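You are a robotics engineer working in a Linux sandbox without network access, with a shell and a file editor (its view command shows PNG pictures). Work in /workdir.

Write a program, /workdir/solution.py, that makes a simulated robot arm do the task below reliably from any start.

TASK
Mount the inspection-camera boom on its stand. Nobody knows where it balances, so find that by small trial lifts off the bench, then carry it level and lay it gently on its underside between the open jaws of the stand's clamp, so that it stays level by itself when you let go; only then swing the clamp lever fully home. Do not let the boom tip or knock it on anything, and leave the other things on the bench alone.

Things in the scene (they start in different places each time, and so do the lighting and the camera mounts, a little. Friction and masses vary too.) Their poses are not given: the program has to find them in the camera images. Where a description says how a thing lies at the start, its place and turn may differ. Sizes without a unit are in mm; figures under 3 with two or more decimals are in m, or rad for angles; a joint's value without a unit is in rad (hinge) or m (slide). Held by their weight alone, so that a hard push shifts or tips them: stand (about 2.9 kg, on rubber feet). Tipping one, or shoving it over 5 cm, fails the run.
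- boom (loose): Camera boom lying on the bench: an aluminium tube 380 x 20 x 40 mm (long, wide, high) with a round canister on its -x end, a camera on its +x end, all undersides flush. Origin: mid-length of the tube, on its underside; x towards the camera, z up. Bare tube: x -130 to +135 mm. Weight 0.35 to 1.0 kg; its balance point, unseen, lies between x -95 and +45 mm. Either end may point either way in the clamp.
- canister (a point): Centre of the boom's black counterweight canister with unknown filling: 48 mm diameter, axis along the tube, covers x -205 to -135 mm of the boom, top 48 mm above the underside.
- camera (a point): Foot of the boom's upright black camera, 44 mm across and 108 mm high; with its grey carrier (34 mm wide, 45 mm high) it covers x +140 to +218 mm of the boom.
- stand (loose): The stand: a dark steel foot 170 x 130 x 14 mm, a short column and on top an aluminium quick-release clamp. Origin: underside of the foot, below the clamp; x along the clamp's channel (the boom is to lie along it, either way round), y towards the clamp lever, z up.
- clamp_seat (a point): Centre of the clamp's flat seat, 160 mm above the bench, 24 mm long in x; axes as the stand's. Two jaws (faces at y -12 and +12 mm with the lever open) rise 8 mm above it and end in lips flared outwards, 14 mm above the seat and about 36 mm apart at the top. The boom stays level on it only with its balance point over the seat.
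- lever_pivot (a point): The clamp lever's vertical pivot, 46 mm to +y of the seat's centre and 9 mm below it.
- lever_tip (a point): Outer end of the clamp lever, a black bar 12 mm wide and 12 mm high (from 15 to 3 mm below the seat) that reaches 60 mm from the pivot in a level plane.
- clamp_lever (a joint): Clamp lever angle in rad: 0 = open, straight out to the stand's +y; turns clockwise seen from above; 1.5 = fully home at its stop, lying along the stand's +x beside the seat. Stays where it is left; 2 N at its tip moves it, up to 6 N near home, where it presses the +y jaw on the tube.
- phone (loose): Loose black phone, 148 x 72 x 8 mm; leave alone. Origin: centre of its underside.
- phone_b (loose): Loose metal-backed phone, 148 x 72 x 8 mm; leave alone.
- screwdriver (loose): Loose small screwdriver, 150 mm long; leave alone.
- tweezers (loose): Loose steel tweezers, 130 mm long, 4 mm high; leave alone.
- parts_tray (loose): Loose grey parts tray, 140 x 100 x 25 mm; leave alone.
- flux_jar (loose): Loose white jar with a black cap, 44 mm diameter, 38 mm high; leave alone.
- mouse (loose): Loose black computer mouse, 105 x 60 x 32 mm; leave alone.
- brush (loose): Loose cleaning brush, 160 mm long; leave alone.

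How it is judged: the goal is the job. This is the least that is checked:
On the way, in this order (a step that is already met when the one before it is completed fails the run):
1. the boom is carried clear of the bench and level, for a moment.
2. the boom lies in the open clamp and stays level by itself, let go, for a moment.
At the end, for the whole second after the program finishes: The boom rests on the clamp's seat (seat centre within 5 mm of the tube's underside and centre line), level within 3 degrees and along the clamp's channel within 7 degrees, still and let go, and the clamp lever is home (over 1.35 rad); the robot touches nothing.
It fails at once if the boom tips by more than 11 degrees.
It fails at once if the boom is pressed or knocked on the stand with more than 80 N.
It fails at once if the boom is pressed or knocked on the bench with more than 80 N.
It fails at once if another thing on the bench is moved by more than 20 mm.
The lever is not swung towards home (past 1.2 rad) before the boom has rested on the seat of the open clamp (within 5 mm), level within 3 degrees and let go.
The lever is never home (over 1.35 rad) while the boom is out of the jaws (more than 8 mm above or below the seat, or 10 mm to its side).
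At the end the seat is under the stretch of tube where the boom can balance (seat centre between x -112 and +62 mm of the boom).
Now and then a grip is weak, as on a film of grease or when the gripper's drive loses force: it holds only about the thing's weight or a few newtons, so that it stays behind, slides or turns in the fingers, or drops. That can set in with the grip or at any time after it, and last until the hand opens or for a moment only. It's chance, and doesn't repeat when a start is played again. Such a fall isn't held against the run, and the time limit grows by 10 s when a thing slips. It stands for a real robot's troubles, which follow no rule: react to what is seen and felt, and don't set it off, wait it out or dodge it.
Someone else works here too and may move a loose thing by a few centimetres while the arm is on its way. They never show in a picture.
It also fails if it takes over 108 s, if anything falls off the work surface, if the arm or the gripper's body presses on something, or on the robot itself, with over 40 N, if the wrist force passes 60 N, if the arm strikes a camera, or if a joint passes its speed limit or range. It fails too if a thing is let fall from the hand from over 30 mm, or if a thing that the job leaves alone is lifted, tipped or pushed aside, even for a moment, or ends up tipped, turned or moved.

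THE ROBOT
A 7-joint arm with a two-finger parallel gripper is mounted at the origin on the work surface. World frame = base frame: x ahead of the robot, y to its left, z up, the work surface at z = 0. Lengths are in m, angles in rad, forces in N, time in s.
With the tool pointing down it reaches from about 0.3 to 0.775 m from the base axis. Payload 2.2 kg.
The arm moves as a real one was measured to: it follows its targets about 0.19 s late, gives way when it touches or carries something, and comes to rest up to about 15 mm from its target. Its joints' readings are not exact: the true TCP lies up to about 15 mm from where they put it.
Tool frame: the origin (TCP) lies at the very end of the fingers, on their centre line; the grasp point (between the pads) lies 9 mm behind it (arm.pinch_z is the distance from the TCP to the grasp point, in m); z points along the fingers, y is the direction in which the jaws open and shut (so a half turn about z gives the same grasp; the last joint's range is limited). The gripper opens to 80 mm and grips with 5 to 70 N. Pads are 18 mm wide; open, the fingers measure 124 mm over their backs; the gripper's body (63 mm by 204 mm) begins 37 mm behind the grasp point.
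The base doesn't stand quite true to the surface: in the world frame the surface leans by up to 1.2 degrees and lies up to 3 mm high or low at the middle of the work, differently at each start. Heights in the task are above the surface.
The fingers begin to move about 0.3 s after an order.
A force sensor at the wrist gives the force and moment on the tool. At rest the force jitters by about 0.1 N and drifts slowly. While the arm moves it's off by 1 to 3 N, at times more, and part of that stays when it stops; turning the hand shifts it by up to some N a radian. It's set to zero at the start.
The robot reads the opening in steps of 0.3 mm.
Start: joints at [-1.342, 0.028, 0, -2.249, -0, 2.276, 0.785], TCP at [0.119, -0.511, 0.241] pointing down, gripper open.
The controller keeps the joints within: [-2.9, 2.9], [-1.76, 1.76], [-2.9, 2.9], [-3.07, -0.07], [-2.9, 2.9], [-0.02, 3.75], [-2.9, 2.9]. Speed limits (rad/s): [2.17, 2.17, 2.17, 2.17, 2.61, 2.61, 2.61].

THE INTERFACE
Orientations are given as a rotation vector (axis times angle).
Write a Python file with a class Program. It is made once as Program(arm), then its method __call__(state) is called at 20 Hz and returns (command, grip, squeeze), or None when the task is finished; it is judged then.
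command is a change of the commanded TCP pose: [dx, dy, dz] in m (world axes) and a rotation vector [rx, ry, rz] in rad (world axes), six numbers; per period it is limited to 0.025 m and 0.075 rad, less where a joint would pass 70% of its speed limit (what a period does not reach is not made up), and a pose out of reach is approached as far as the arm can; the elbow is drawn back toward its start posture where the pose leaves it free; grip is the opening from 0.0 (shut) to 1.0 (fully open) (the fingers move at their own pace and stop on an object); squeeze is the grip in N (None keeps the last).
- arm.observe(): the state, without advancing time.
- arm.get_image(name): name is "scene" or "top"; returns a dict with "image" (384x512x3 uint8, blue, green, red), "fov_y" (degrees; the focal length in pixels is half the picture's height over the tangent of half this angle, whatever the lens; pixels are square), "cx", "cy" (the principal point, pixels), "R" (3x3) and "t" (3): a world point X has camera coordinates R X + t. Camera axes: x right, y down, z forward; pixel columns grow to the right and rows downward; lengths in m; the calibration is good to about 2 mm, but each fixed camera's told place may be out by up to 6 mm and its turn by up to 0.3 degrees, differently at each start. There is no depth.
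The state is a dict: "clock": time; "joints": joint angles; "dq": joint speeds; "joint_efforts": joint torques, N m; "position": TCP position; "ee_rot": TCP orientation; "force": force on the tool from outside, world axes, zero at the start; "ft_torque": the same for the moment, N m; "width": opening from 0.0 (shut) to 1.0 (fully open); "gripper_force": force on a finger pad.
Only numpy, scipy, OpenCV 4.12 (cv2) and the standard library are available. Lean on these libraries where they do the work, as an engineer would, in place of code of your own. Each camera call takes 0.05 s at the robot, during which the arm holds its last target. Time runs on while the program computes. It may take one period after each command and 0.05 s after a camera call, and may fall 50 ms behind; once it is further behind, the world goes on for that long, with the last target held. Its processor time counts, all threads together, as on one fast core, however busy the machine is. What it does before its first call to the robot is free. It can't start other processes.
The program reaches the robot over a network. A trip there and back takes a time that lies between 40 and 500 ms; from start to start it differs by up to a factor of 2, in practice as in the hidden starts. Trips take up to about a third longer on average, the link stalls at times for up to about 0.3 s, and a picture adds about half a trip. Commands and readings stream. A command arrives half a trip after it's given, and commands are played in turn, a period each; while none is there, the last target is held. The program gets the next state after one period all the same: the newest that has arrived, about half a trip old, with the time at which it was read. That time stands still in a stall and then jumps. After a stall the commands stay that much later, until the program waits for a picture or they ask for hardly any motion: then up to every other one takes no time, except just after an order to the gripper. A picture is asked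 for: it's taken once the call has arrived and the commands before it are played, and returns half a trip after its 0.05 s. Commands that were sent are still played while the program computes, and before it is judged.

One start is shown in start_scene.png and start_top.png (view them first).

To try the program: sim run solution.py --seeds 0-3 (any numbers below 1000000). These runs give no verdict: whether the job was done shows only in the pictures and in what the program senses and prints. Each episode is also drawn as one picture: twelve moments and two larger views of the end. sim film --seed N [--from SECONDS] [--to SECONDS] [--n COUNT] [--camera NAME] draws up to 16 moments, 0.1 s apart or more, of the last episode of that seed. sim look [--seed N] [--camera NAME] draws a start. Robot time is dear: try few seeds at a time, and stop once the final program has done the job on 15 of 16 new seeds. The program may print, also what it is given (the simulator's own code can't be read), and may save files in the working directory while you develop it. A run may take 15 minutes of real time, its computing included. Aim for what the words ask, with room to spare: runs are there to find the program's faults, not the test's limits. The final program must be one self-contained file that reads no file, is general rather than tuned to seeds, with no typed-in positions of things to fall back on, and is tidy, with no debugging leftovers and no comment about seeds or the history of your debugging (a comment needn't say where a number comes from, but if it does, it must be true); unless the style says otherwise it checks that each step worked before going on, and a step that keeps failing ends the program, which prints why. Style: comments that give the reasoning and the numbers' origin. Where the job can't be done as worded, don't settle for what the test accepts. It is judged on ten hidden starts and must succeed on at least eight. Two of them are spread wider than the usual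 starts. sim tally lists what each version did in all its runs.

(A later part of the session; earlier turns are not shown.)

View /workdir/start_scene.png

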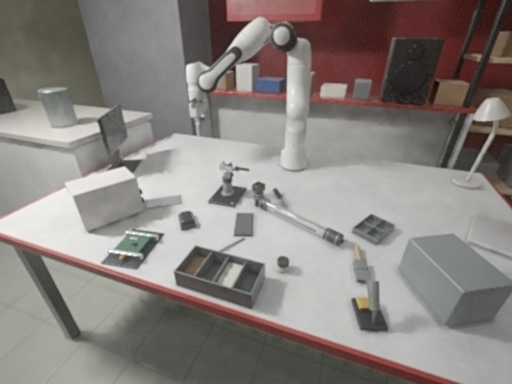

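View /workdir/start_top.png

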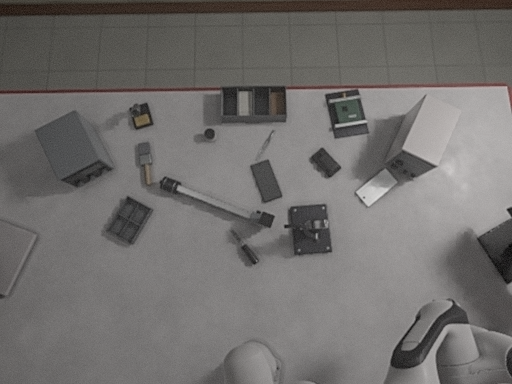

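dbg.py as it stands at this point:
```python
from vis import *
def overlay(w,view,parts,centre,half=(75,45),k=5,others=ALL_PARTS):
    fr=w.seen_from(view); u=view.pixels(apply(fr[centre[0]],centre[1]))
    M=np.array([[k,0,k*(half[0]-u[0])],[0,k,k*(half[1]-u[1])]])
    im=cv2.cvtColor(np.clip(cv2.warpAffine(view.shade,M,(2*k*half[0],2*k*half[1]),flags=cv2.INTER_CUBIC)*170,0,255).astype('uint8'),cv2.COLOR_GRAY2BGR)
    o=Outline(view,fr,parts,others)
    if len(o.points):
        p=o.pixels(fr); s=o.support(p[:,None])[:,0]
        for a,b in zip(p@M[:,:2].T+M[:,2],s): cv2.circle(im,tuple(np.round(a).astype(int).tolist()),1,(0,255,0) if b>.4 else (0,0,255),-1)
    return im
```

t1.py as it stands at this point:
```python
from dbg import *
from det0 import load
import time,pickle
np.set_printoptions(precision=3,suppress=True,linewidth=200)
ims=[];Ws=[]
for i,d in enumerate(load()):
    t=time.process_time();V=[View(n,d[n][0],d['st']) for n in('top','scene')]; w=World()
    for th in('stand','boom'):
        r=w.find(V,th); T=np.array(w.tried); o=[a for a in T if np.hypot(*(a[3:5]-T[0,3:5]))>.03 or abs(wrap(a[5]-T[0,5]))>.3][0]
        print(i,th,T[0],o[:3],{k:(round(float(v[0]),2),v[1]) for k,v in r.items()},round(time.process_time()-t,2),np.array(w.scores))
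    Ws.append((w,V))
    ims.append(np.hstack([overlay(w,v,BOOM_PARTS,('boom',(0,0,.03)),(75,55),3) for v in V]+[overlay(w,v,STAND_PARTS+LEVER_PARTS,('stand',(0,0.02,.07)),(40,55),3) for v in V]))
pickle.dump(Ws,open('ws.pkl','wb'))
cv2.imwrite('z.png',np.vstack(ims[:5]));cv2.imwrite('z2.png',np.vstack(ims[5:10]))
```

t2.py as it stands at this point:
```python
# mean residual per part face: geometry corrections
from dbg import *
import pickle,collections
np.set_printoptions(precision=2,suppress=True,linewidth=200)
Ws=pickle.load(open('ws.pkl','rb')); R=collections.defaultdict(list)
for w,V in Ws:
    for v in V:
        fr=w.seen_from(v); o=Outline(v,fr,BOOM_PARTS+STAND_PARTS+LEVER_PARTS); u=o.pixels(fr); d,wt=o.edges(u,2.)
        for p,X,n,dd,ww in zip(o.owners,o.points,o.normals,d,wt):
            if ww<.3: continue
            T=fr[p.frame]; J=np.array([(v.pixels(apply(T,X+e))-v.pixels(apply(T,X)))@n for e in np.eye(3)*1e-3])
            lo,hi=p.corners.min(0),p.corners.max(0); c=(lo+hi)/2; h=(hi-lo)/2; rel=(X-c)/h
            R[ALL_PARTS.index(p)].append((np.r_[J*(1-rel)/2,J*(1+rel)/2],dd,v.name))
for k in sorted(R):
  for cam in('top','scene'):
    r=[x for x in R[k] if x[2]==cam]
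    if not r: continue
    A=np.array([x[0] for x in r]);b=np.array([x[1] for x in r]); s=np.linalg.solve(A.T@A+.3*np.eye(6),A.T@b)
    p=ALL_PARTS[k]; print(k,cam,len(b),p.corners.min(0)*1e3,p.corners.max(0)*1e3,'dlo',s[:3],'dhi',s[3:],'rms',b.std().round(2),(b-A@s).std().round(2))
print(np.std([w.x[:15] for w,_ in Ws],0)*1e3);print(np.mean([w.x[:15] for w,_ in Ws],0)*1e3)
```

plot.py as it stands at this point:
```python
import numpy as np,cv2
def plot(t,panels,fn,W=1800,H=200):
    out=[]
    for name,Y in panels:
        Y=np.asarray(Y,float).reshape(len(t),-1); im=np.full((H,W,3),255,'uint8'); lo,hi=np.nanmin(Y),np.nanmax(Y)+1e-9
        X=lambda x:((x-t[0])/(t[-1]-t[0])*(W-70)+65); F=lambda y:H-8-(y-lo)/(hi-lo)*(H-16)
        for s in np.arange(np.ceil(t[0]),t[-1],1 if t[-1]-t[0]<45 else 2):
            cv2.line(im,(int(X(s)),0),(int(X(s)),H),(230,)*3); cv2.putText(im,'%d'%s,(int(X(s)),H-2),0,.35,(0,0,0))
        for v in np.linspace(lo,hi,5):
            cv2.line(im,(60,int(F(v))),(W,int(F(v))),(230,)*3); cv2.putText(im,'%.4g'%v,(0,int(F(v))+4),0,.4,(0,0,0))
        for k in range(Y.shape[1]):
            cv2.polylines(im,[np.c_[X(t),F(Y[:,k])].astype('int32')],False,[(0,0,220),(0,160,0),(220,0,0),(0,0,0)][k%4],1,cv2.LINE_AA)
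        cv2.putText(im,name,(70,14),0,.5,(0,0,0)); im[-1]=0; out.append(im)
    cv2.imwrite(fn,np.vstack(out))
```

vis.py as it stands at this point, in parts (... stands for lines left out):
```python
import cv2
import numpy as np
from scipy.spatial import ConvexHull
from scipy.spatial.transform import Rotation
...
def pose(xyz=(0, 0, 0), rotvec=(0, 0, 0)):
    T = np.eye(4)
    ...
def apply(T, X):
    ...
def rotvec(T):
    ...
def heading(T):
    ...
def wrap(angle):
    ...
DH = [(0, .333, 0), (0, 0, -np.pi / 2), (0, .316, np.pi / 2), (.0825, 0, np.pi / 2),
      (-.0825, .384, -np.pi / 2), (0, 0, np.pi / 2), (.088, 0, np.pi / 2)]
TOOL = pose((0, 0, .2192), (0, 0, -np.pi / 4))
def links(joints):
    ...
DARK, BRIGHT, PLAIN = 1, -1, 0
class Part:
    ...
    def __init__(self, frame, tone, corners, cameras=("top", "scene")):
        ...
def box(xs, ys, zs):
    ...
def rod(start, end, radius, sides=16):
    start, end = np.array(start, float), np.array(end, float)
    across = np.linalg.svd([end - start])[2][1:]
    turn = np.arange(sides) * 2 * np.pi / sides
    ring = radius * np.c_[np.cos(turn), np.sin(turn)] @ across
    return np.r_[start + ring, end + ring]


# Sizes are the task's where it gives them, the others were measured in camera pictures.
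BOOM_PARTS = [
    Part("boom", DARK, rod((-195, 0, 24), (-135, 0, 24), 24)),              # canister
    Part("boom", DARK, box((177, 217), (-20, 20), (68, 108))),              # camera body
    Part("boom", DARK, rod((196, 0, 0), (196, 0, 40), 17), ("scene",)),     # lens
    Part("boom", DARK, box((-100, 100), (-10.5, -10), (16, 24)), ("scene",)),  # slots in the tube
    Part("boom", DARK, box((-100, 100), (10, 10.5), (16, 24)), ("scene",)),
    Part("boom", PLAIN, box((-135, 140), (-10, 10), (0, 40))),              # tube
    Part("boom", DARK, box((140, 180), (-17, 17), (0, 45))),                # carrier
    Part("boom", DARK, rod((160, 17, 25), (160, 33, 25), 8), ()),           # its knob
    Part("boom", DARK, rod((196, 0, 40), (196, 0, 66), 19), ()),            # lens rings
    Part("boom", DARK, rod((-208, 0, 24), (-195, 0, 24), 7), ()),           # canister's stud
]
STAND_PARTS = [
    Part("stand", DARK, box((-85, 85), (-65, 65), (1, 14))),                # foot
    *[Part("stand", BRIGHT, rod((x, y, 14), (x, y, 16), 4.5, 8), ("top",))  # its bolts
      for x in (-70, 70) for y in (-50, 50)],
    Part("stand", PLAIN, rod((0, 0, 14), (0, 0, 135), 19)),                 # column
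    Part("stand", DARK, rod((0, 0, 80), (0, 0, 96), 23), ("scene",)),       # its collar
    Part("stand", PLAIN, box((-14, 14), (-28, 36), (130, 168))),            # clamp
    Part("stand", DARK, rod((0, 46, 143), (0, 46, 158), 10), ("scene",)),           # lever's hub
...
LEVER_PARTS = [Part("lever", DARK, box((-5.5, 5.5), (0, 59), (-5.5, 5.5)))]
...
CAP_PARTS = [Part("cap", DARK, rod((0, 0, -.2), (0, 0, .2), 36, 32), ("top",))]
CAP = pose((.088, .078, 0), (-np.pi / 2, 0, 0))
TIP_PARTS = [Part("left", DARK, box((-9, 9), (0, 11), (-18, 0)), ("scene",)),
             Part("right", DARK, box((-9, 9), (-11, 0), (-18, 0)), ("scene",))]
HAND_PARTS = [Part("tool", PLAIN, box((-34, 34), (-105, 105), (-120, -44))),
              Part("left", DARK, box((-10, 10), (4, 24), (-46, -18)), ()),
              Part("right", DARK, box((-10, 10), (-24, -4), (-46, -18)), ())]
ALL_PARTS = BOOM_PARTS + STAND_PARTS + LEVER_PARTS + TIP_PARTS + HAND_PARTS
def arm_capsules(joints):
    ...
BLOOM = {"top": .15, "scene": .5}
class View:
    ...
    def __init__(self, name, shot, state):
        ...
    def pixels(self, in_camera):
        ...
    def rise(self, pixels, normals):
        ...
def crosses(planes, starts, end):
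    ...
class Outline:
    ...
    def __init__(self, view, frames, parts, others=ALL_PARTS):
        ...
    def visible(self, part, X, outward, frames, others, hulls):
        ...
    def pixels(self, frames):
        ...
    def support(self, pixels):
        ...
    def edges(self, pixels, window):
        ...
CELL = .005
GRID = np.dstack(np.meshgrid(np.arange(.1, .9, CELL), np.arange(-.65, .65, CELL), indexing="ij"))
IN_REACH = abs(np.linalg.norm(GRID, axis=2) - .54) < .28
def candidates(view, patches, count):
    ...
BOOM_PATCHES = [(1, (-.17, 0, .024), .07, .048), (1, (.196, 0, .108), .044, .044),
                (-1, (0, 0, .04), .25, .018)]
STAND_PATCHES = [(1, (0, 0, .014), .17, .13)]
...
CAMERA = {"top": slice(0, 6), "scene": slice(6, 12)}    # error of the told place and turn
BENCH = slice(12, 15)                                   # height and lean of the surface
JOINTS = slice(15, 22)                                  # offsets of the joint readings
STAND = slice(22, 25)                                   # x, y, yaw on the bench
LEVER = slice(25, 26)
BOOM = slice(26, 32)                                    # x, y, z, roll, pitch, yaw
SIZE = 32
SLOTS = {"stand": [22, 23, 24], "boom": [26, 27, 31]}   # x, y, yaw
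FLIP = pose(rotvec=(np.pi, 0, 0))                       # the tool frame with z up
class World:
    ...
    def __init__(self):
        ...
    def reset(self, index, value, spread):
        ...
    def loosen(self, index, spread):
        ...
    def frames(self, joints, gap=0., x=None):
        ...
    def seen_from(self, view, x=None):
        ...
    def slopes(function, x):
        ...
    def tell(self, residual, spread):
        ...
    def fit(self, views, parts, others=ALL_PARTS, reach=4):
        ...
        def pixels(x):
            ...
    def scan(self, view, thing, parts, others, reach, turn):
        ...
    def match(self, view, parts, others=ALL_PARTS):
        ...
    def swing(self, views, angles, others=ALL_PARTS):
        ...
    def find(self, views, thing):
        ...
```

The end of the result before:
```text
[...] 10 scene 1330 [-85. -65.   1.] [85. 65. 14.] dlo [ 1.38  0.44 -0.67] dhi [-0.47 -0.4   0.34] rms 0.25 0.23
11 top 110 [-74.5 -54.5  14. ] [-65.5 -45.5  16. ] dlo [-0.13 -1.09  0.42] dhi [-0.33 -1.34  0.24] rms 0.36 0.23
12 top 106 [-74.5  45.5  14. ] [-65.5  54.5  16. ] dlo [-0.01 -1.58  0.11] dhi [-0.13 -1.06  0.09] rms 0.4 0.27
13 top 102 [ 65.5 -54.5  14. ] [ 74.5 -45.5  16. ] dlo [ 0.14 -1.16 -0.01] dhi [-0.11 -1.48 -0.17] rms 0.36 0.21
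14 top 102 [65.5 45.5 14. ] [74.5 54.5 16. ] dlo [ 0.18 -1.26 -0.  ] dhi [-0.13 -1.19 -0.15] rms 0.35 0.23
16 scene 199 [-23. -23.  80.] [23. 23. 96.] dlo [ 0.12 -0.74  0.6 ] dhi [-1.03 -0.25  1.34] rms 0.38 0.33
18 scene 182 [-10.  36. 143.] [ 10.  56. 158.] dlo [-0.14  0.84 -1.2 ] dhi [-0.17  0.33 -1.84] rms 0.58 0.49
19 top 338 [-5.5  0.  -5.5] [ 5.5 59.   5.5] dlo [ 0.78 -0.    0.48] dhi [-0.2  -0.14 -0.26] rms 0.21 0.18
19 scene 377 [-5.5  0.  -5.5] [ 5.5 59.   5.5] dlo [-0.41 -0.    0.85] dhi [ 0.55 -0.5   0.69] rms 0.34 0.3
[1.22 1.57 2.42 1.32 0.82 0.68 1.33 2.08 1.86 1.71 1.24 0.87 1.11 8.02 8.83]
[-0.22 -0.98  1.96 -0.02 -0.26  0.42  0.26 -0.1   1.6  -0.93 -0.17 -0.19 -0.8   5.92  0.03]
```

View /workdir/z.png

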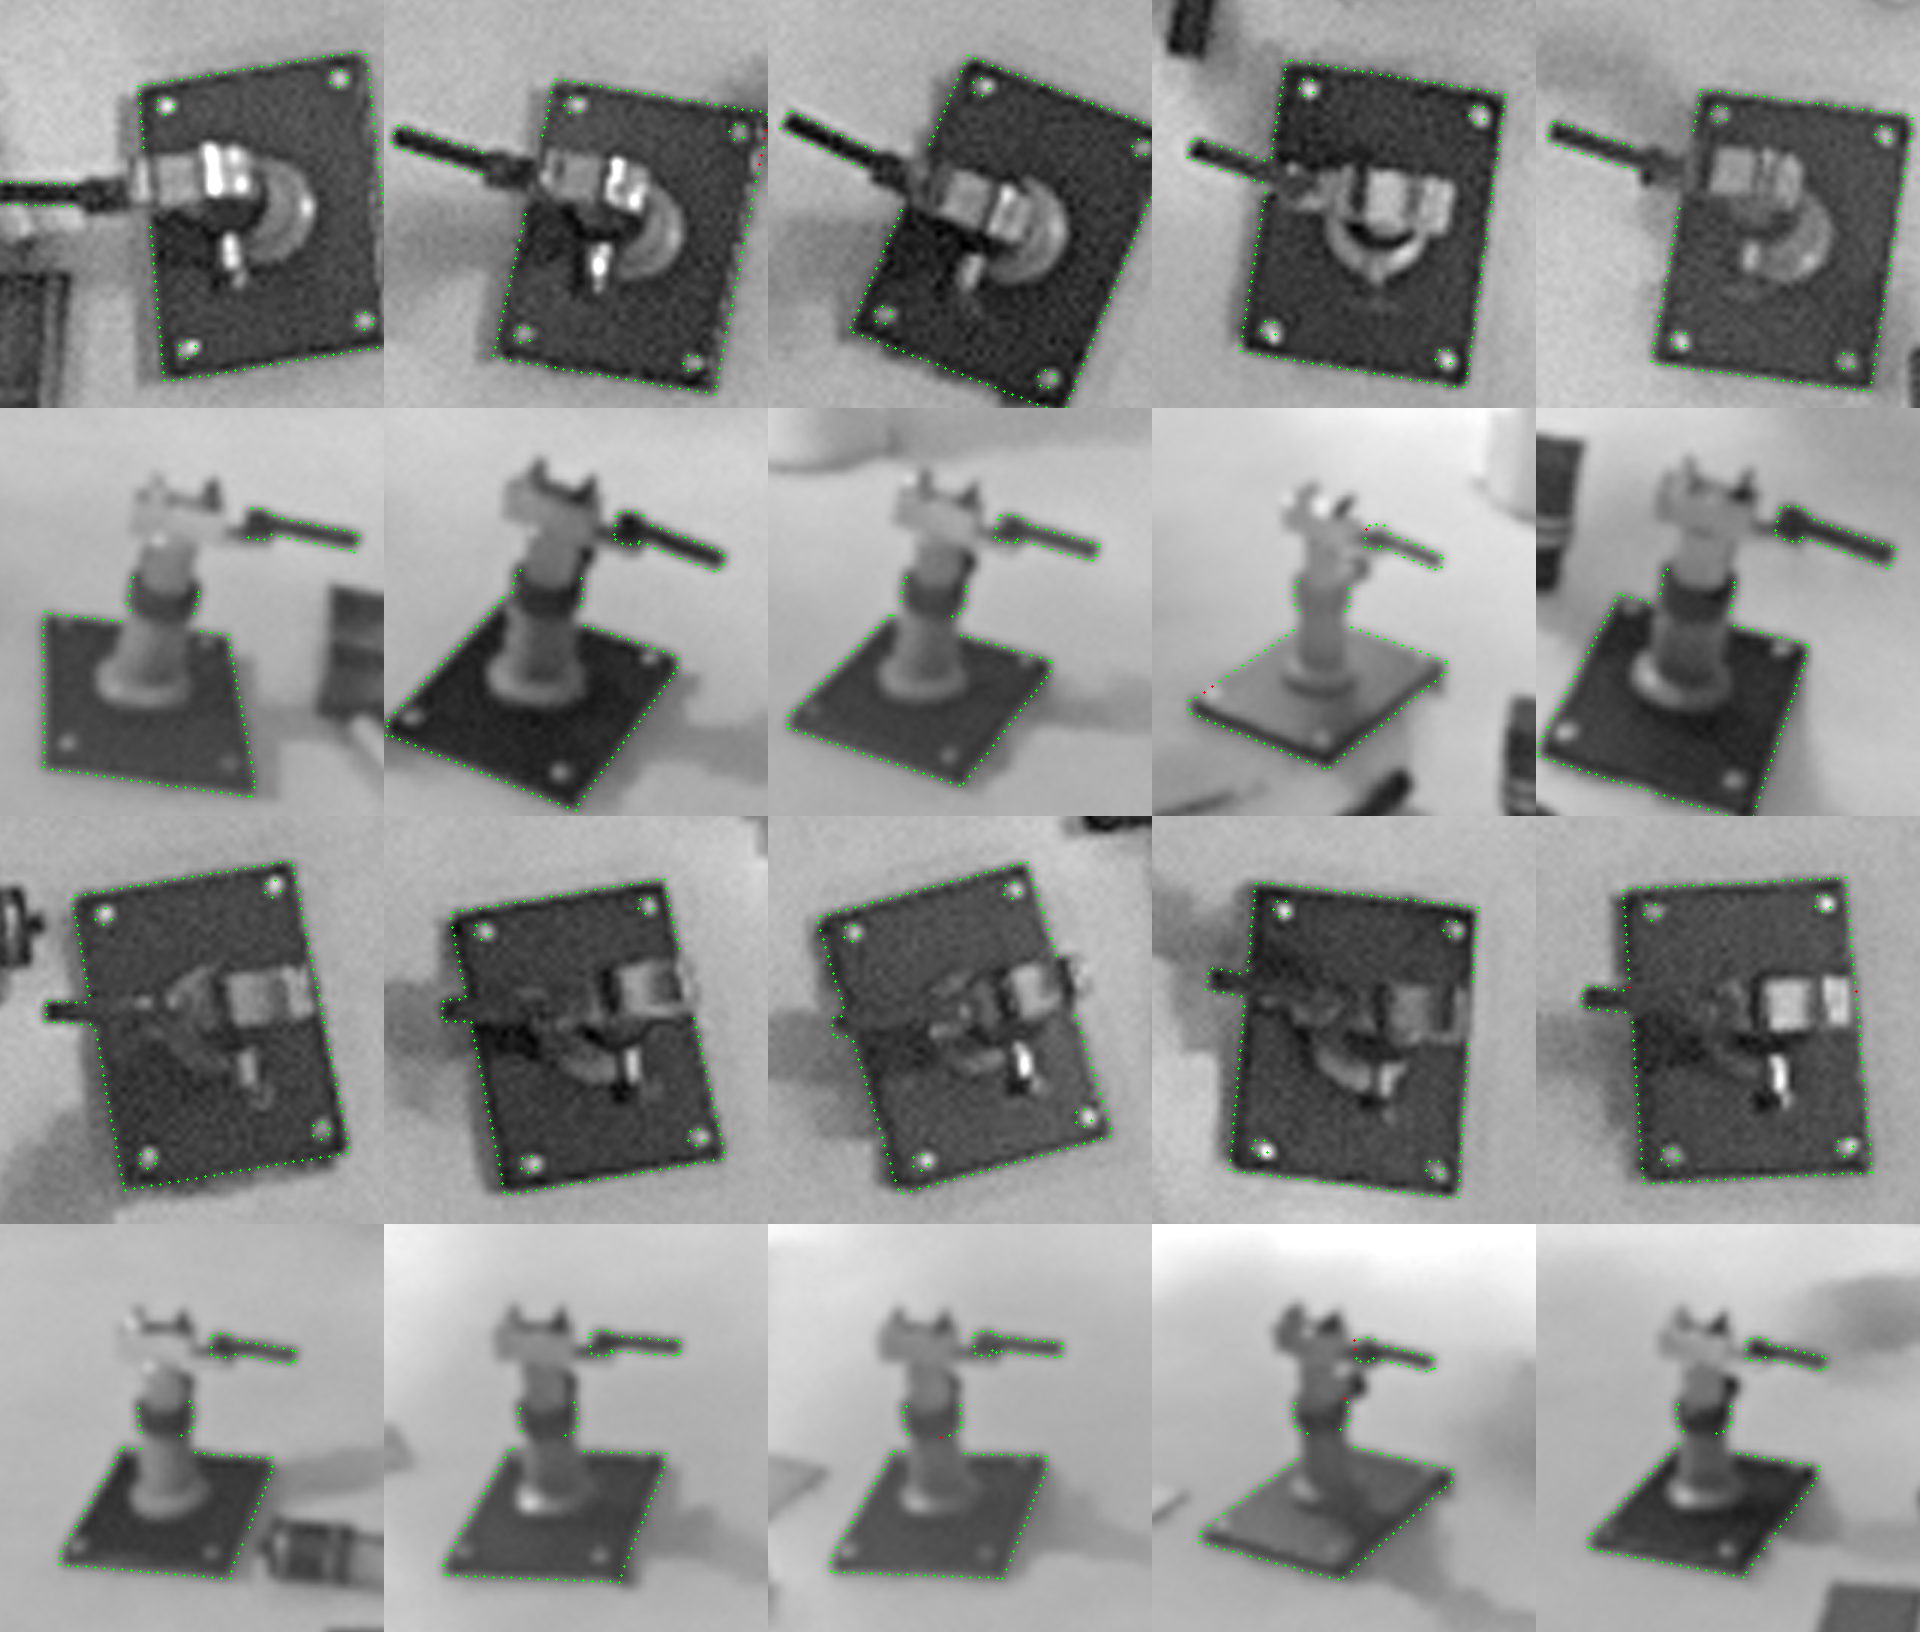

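```bash
cd /workdir; sed -i 's/(16, 24))/(14, 26))/g; s/(-20, 20), (68, 108)/(-20, 20), (70, 108)/; s/rod((0, 46, 143), (0, 46, 158), 10)/rod((0, 46, 143), (0, 46, 157), 10)/' vis.py; cat > t4.py <<'E'
from dbg import *
import pickle,glob
np.set_printoptions(precision=2,suppress=True,linewidth=200)
L,P=pickle.load(open(sorted(glob.glob('data/e1*'))[-1],'rb'))
VV=[[View('top',t,st),View('scene',s,st)] for st,t,s in P]
w=World(); w.find(VV[0],'stand'); w.find(VV[0],'boom'); r=[]
for i in (2,1,3,4,5,6,7):
    V=VV[i]; a=overlay(w,V[0],CAP_PARTS,('cap',(0,0,0)),(22,22),6,[]);b=overlay(w,V[1],TIP_PARTS,('tool',(0,0,0)),(22,22),6)
    print(w.fit(V,CAP_PARTS,[],8), w.fit(V,TIP_PARTS) if i in(2,3,4) else '', w.x[JOINTS]*1e3, (w.frames(V[0].joints)['tool']-links(V[0].joints)[7])[:3,3]*1e3)
    r.append(np.vstack([a,overlay(w,V[0],CAP_PARTS,('cap',(0,0,0)),(22,22),6,[]),b,overlay(w,V[1],TIP_PARTS,('tool',(0,0,0)),(22,22),6),overlay(w,V[1],BOOM_PARTS,('boom',(0,0,0)),(66,44),2),overlay(w,V[0],BOOM_PARTS+STAND_PARTS,('boom',(.25,0,0)),(132,88),1)]))
cv2.imwrite('z.png',np.hstack(r))
E
python3 t4.py
```

View /workdir/z.png

```text
{'top': (np.float64(0.4785147237116618), 75)} {'scene': (np.float64(0.9194207277626992), 18)} [ 1.43  5.19  1.42 -9.21 -0.26  2.75 -0.13] [-2.59  3.11 -6.33]
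{'top': (np.float64(0.47316433597057794), 82)}  [ 1.18  3.9   2.3  -9.78  0.35  2.85 -0.13] [-1.8   3.02 -6.18]
{'top': (np.float64(0.4606562071055871), 74)} {'scene': (np.float64(0.8963680212648867), 18)} [ 1.03  4.48  2.18 -9.92  0.25  3.36 -0.  ] [-2.56  3.34 -6.22]
{'top': (np.float64(0.5145516102039585), 71)} {'scene': (np.float64(0.7744313732869672), 20)} [ -1.41   5.04   3.64 -12.78   6.2    6.46  -0.06] [-4.82  0.8  -7.81]
{'top': (np.float64(0.5752350233858297), 71)}  [ -0.8    3.98   3.08 -14.21   6.87   6.75  -0.09] [-5.3   0.24 -7.61]
{'top': (np.float64(0.57406599996013), 71)}  [ -0.46   3.34   2.69 -14.99   7.06   6.84  -0.12] [-5.49  0.08 -7.61]
{'top': (np.float64(0.6181841741521363), 66)}  [  0.09   3.06   2.17 -13.76   8.08   4.84  -0.1 ] [-7.02  0.04 -5.14]
```

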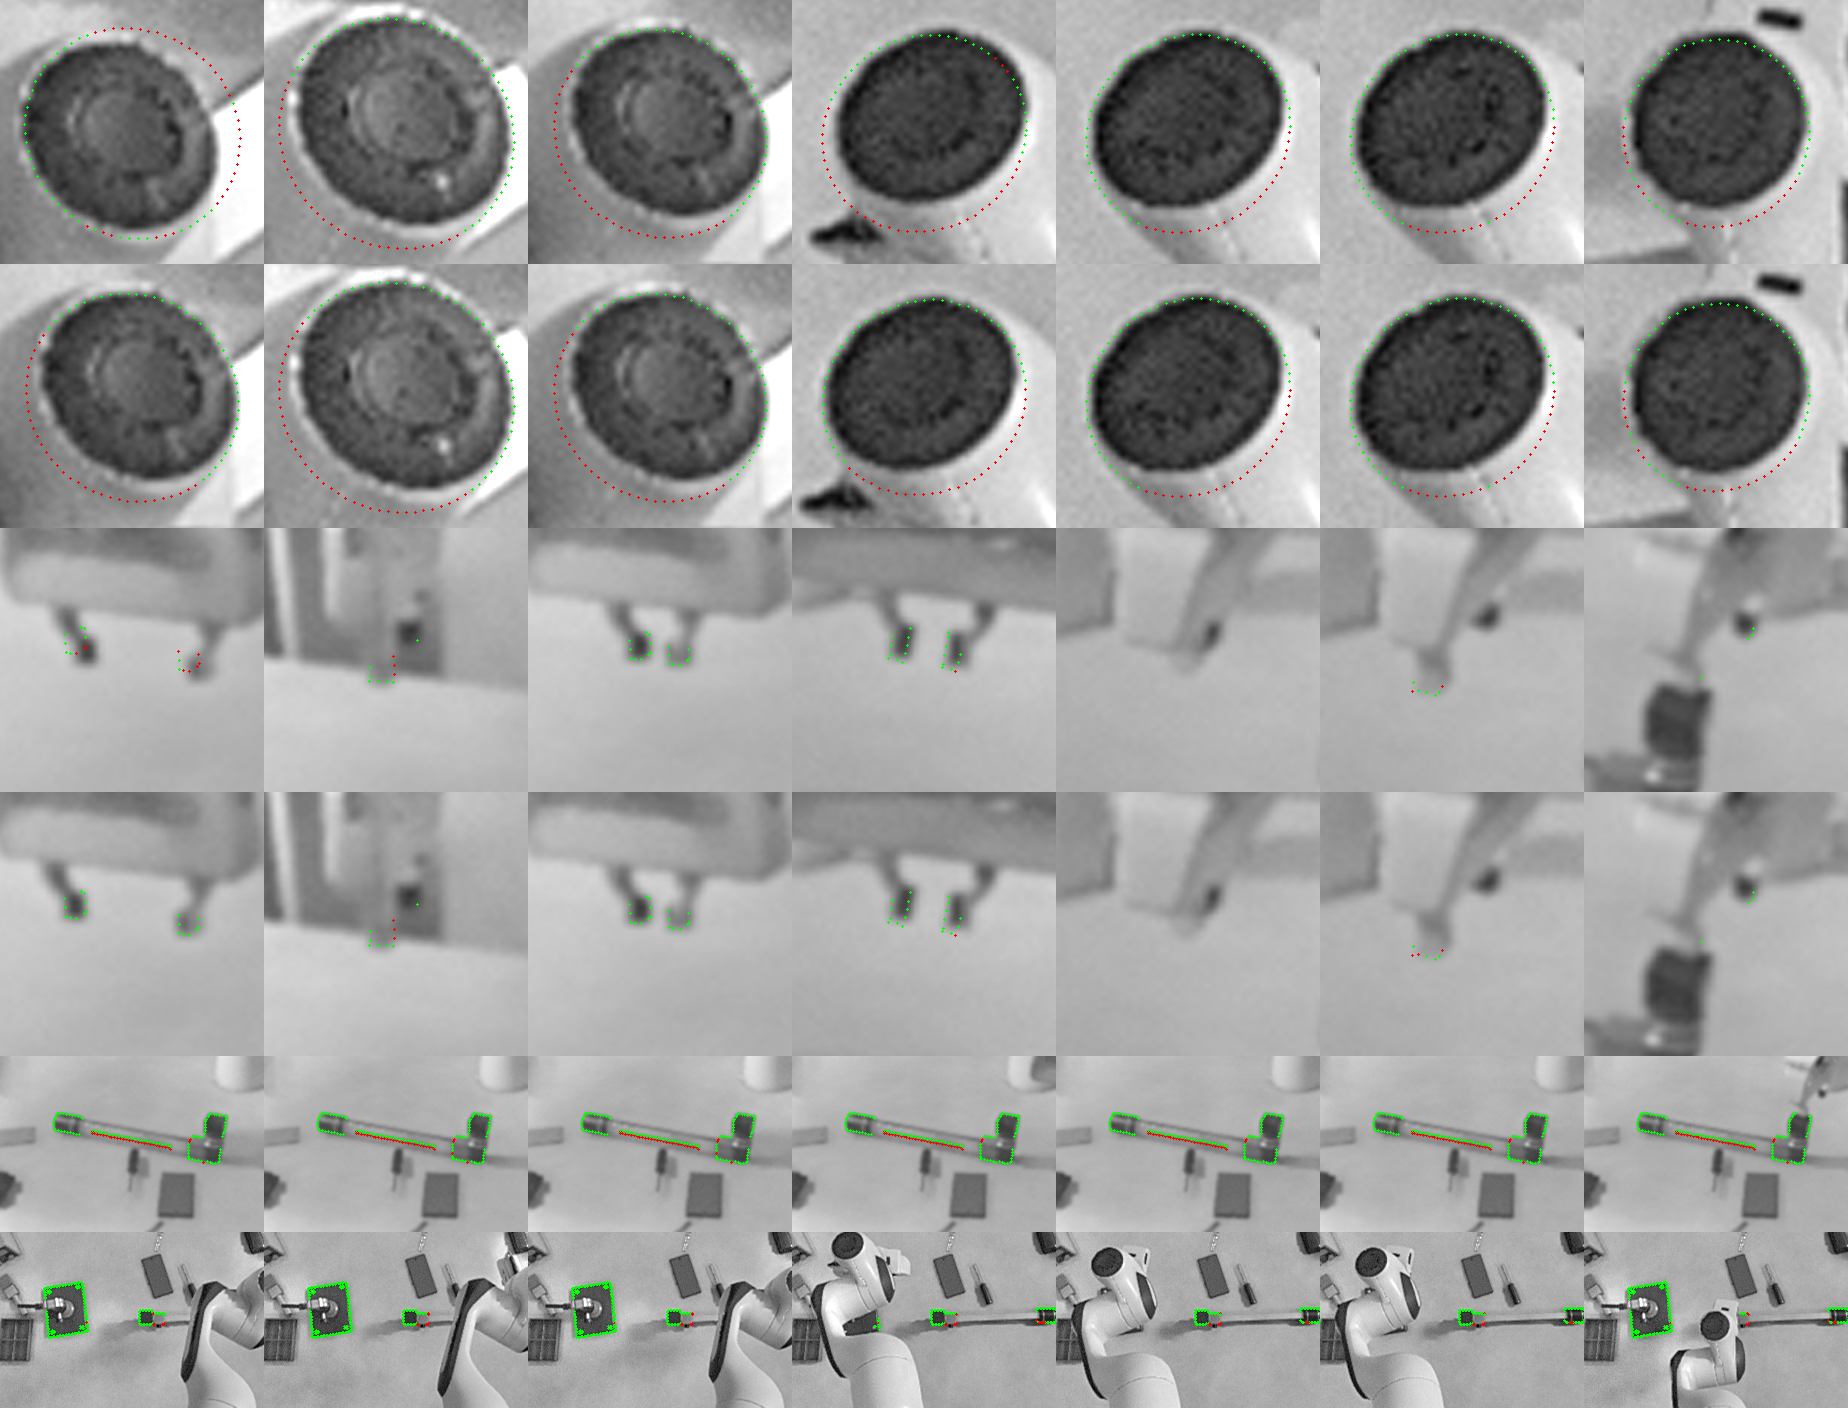

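```bash
cd /workdir; sed -i 's/(14, 26))/(20, 31))/g' vis.py; cat > t5.py <<'E'
import vis; vis.SIZE=38
from dbg import *
import pickle,glob
np.set_printoptions(precision=2,suppress=True,linewidth=200)
class W2(World):
    def __init__(s,c,Pc):
        s.x=np.zeros(38); s.held=False
        s.P=np.diag(np.r_[2 * ([.0035] * 3 + [.003] * 3), .002, .01, .01, [.006] * 7,np.zeros(3), .01, np.zeros(12)]**2); s.x[32:]=c; s.P[32:,32:]=Pc
    def frames(s,j,gap=0.,x=None):
        x=s.x if x is None else x; f=World.frames(s,j,gap,x); c=x[32:]
        f['cap']=f['cap']@pose(c[:3],(0,c[3],0))@np.diag([1+c[4],1+c[5],1,1]); return f
L,P=pickle.load(open(sorted(glob.glob('data/e1*'))[-1],'rb'))
VV=[[View('top',t,st),View('scene',s,st)] for st,t,s in P]
c=np.array([0,0,0,.15,-.12,-.1])
for it in range(3):
  w=W2(c,np.diag(np.r_[.004,.001,.006,.15,.05,.05]**2)); w.find(VV[0],'stand'); w.find(VV[0],'boom'); r=[]
  for i in (2,1,3,4,5,6,7):
    V=VV[i]; a=overlay(w,V[0],CAP_PARTS,('cap',(0,0,0)),(22,22),6,[])
    a1=w.fit(V,CAP_PARTS,[],8); a2=w.fit(V,TIP_PARTS) if i in(2,3,4) else ''
    if it==2: print(a1,a2, w.x[JOINTS]*1e3, (w.frames(V[0].joints)['tool']-links(V[0].joints)[7])[:3,3]*1e3)
    r.append(np.vstack([a,overlay(w,V[0],CAP_PARTS,('cap',(0,0,0)),(22,22),6,[])]))
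  c=w.x[32:].copy(); print(c*1e3,np.sqrt(np.diag(w.P))[32:]*1e3)
cv2.imwrite('z.png',np.hstack(r))
E
python3 t5.py; python3 t1.py | grep boom | cut -c60-; python3 t2.py | head -9
```

View /workdir/z2.png

```text
[  0.5   -1.06  -4.22 192.26 -53.22 -56.73] [ 1.77  0.79  2.29 22.45 12.01  4.34]
[  1.21  -1.71  -5.3  209.52 -41.39 -55.65] [ 1.76  0.79  2.29 21.63 12.58  4.34]
{'top': (np.float64(0.9889877124565096), 68)} {'scene': (np.float64(0.9188684925165236), 19)} [ 2.18  4.7   2.21 -6.07  1.82 -2.49  0.26] [-1.92  3.9  -5.19]
{'top': (np.float64(0.9946783273186349), 74)}  [ 2.12  4.24  2.49 -6.16  2.04 -2.59  0.27] [-1.29  3.72 -5.19]
{'top': (np.float64(0.9893717731623054), 67)} {'scene': (np.float64(0.8868457163615359), 18)} [ 1.89  4.14  2.54 -6.5   2.37 -2.71  0.4 ] [-2.04  4.04 -5.11]
{'top': (np.float64(0.9979890117755816), 63)} {'scene': (np.float64(0.9171222718314501), 20)} [ 1.61  3.64  3.37 -5.02  6.81 -1.92  0.66] [-3.95  2.65 -4.38]
{'top': (np.float64(0.9982314939376966), 64)}  [ 2.59  2.53  2.26 -5.89  8.13 -1.66  0.64] [-4.2   2.2  -4.01]
{'top': (np.float64(0.997485013869084), 64)}  [ 2.95  1.83  1.88 -6.42  8.72 -1.5   0.64] [-4.3   2.18 -3.86]
{'top': (np.float64(0.9959578944555686), 61)}  [ 3.14  1.2   2.1  -7.77  9.07 -0.92  0.67] [-4.85  1.47 -3.02]
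[  1.48  -2.12  -5.64 213.33 -38.85 -55.33] [ 1.76  0.79  2.29 21.47 12.73  4.34]
0.751 0.57  0.301] {'top': (0.76, 78), 'scene': (0.53, 134)} 0.98 [[1.96  0.16 ]
0.82  0.676 0.239] {'top': (0.8, 78), 'scene': (0.73, 100)} 0.86 [[0.403 0.48 ]
.597 0.314] {'top': (0.8, 86), 'scene': (0.52, 144)} 0.89 [[0.067 0.4  ]
.613 0.318] {'top': (0.79, 77), 'scene': (0.52, 150)} 0.91 [[0.046 0.   ]
0.595 0.458 0.228] {'top': (0.81, 80), 'scene': (0.52, 137)} 0.91 [[0.355 0.24 ]
.589 0.324] {'top': (0.75, 84), 'scene': (0.5, 141)} 0.99 [[0.048 0.   ]
.566 0.171] {'top': (0.91, 81), 'scene': (0.52, 159)} 1.0 [[0.03  0.   ]
.462 0.183] {'top': (0.83, 80), 'scene': (0.58, 138)} 1.0 [[0.082 0.4  ]
.57  0.287] {'top': (0.85, 88), 'scene': (0.47, 147)} 0.93 [[0.104 0.48 ]
0.588 0.396 0.319] {'top': (0.83, 77), 'scene': (0.73, 99)} 0.9 [[0.138 0.48 ]
0.61  0.431] {'top': (0.89, 92), 'scene': (0.49, 163)} 0.9 [[0.666 0.   ]
[0.663 0.506 0.263] {'top': (0.81, 85), 'scene': (0.67, 93)} 0.91 [[0.345 0.48 ]
0.527 0.317] {'top': (0.7, 78), 'scene': (0.57, 158)} 0.91 [[0.086 0.48 ]
0.553 0.344] {'top': (0.76, 79), 'scene': (0.38, 142)} 0.87 [[0.423 0.4  ]
[0.713 0.628 0.141] {'top': (0.91, 88), 'scene': (0.52, 125)} 0.87 [[0.55  0.48 ]
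[0.778 0.591 0.312] {'top': (0.77, 75), 'scene': (0.5, 146)} 0.88 [[0.514 0.48 ]
0.608 0.32 ] {'top': (0.86, 89), 'scene': (0.49, 153)} 0.9 [[0.025 0.16 ]
0.536 0.253] {'top': (0.88, 83), 'scene': (0.54, 154)} 0.9 [[0.03  0.48 ]
[0.731 0.605 0.21 ] {'top': (0.81, 91), 'scene': (0.54, 141)} 0.92 [[0.493 0.4  ]
0.419 0.219] {'top': (0.91, 86), 'scene': (0.49, 170)} 0.92 [[0.05  0.   ]
0 top 729 [-195.  -24.    0.] [-135.   24.   48.] dlo [0.37 0.63 0.57] dhi [-0.89 -0.72  1.56] rms 0.33 0.31
0 scene 536 [-195.  -24.    0.] [-135.   24.   48.] dlo [ 0.26 -0.14 -0.55] dhi [1.   0.09 1.83] rms 0.39 0.37
1 top 551 [177. -20.  70.] [217.  20. 108.] dlo [ 0.09 -0.18  2.81] dhi [ 0.21  0.43 -0.03] rms 0.38 0.36
1 scene 450 [177. -20.  70.] [217.  20. 108.] dlo [-0.9   0.5   1.24] dhi [-0.23 -0.06  1.05] rms 0.57 0.54
2 scene 215 [179. -17.   0.] [213.  17.  40.] dlo [-0.34 -0.98  1.59] dhi [0.46 0.33 0.  ] rms 0.39 0.33
3 scene 359 [-100.   -10.5   20. ] [100. -10.  31.] dlo [-0.39  3.65  1.03] dhi [ 1.02 -1.05 -0.85] rms 0.49 0.43
4 scene 206 [-100.   10.   20.] [100.   10.5  31. ] dlo [-0.51 -0.53 -0.  ] dhi [ 0.   -0.14 -0.92] rms 0.61 0.6
6 top 239 [140. -17.   0.] [180.  17.  45.] dlo [-0.09  0.41 -1.16] dhi [-0.89  0.83  0.95] rms 0.65 0.62
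6 scene 299 [140. -17.   0.] [180.  17.  45.] dlo [-0.37  1.06 -0.49] dhi [-0.27 -0.62  1.25] rms 0.44 0.41
/workdir/t5.py:22: RuntimeWarning: invalid value encountered in sqrt
  c=w.x[32:].copy(); print(c*1e3,np.sqrt(np.diag(w.P))[32:]*1e3)
```

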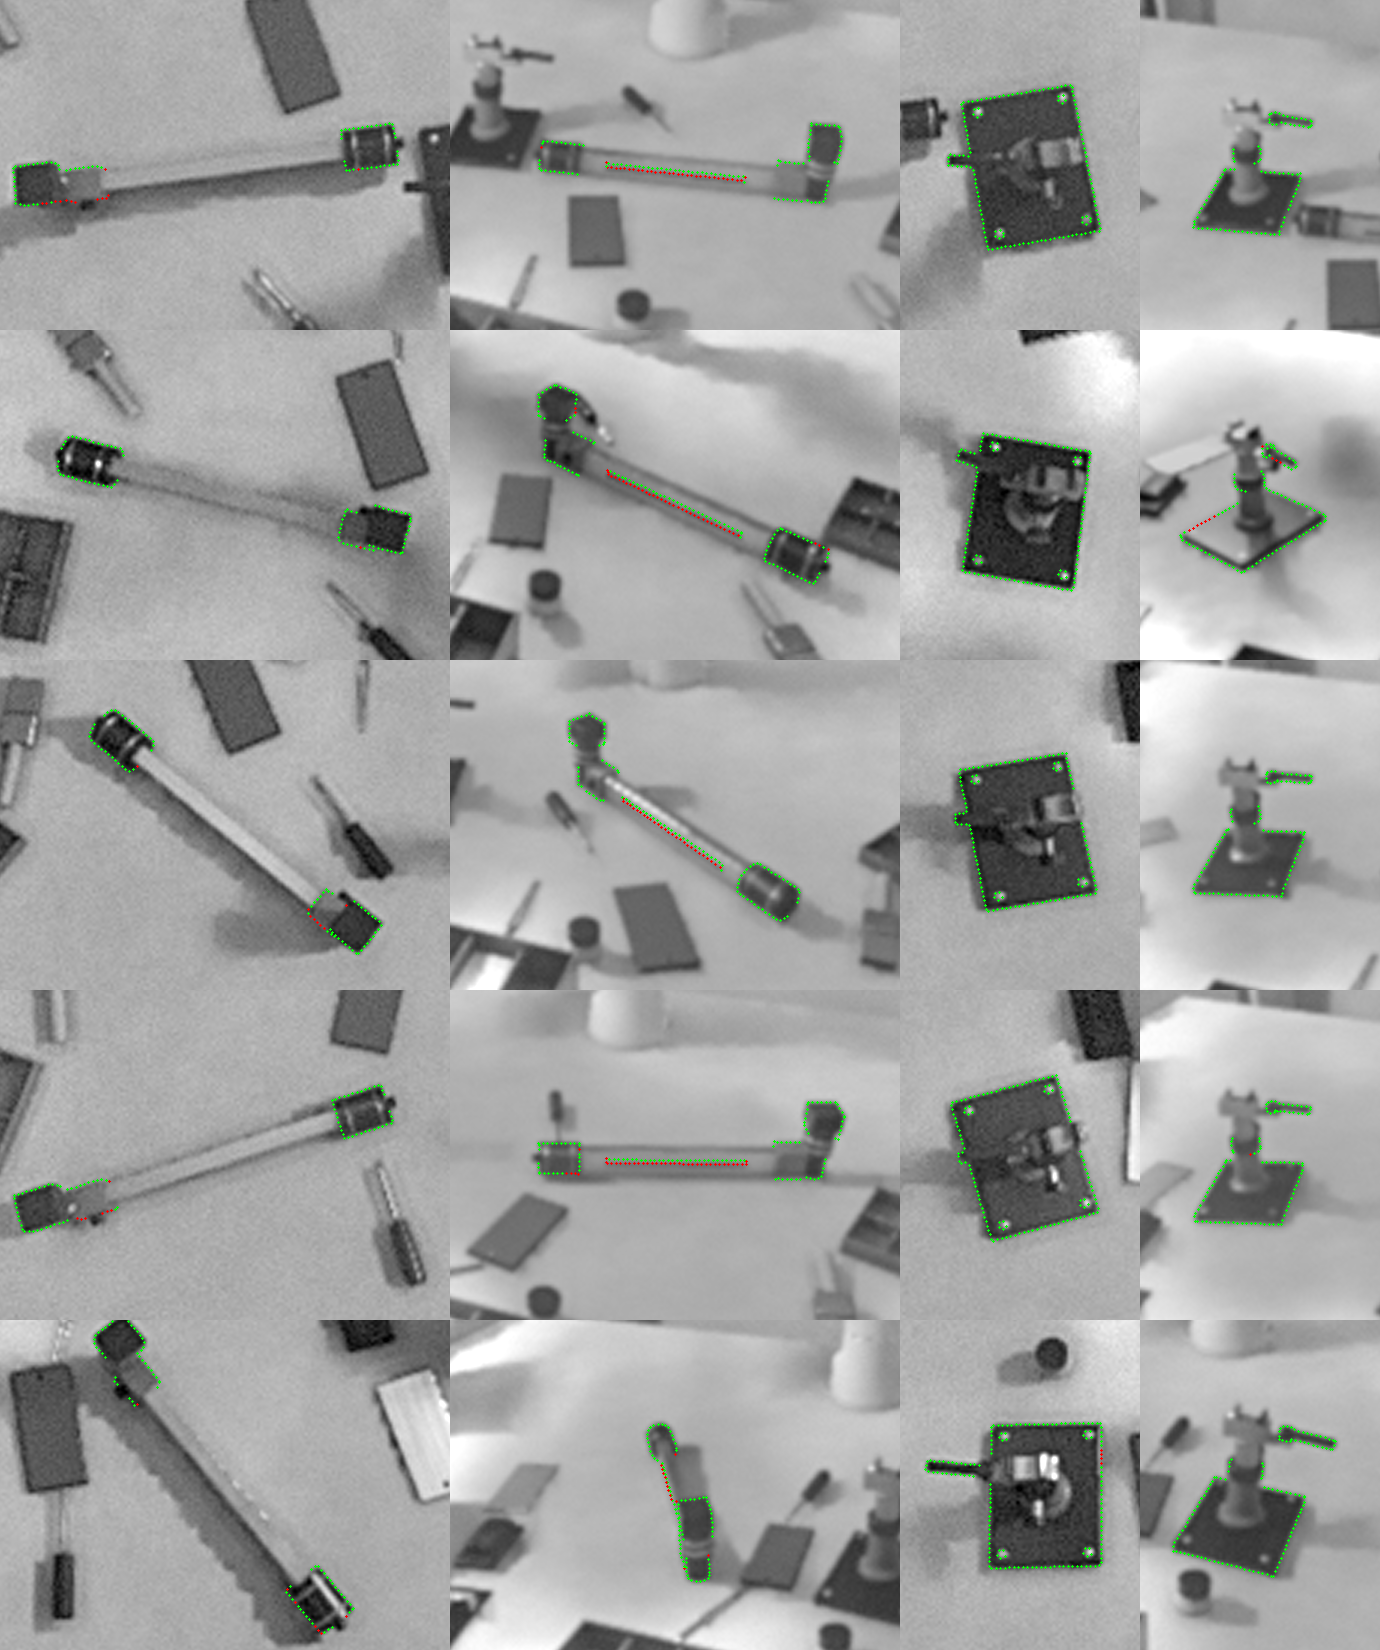

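```bash
cd /workdir; sed -i 's/(20, 31))/(12.5, 27.5))/g' vis.py; cat > a4.py <<'E'
import pickle,glob
from vis import *
from plot import plot
np.set_printoptions(precision=3,suppress=True,linewidth=200)
L,P=pickle.load(open(sorted(glob.glob('data/e1*'))[-1],'rb'))
g=lambda k:np.array([l[k] for l in L]); t=g('clock')
def jac(q):
    f=links(q);p=f[7][:3,3]
    return np.array([np.r_[np.cross(T[:3,2],p-T[:3,3]),T[:3,2]] for T in f[:7]]).T
E=[];TQ=[]
for l in L:
    J=jac(l['joints']); e=np.r_[l['cp']-l['position'],(Rotation.from_rotvec(l['cR'])*Rotation.from_rotvec(l['ee_rot']).inv()).as_rotvec()]
    E.append(np.linalg.solve(J[:,[0,1,3,4,5,6]],e)); TQ.append(J.T@np.r_[l['force'],0,0,0])
E=np.clip(np.array(E)*1e3,-30,30); Q=g('joints')
plot(t,[('e%d (red) q(green, scaled) '%j,np.c_[E[:,i],np.clip(g('dq')[:,j-1]*200,-30,30)]) for i,j in enumerate((1,2,4,5,6,7))]+[('q3',Q[:,2])],'z.png')
print(np.array(TQ)[(t>42)&(t<43)].mean(0)-np.array(TQ)[(t>38)&(t<39)].mean(0))
E
python3 a4.py
```

View /workdir/z.png

```text
[-0.043 -3.135 -0.052  1.818  0.028  0.39  -0.   ]
```

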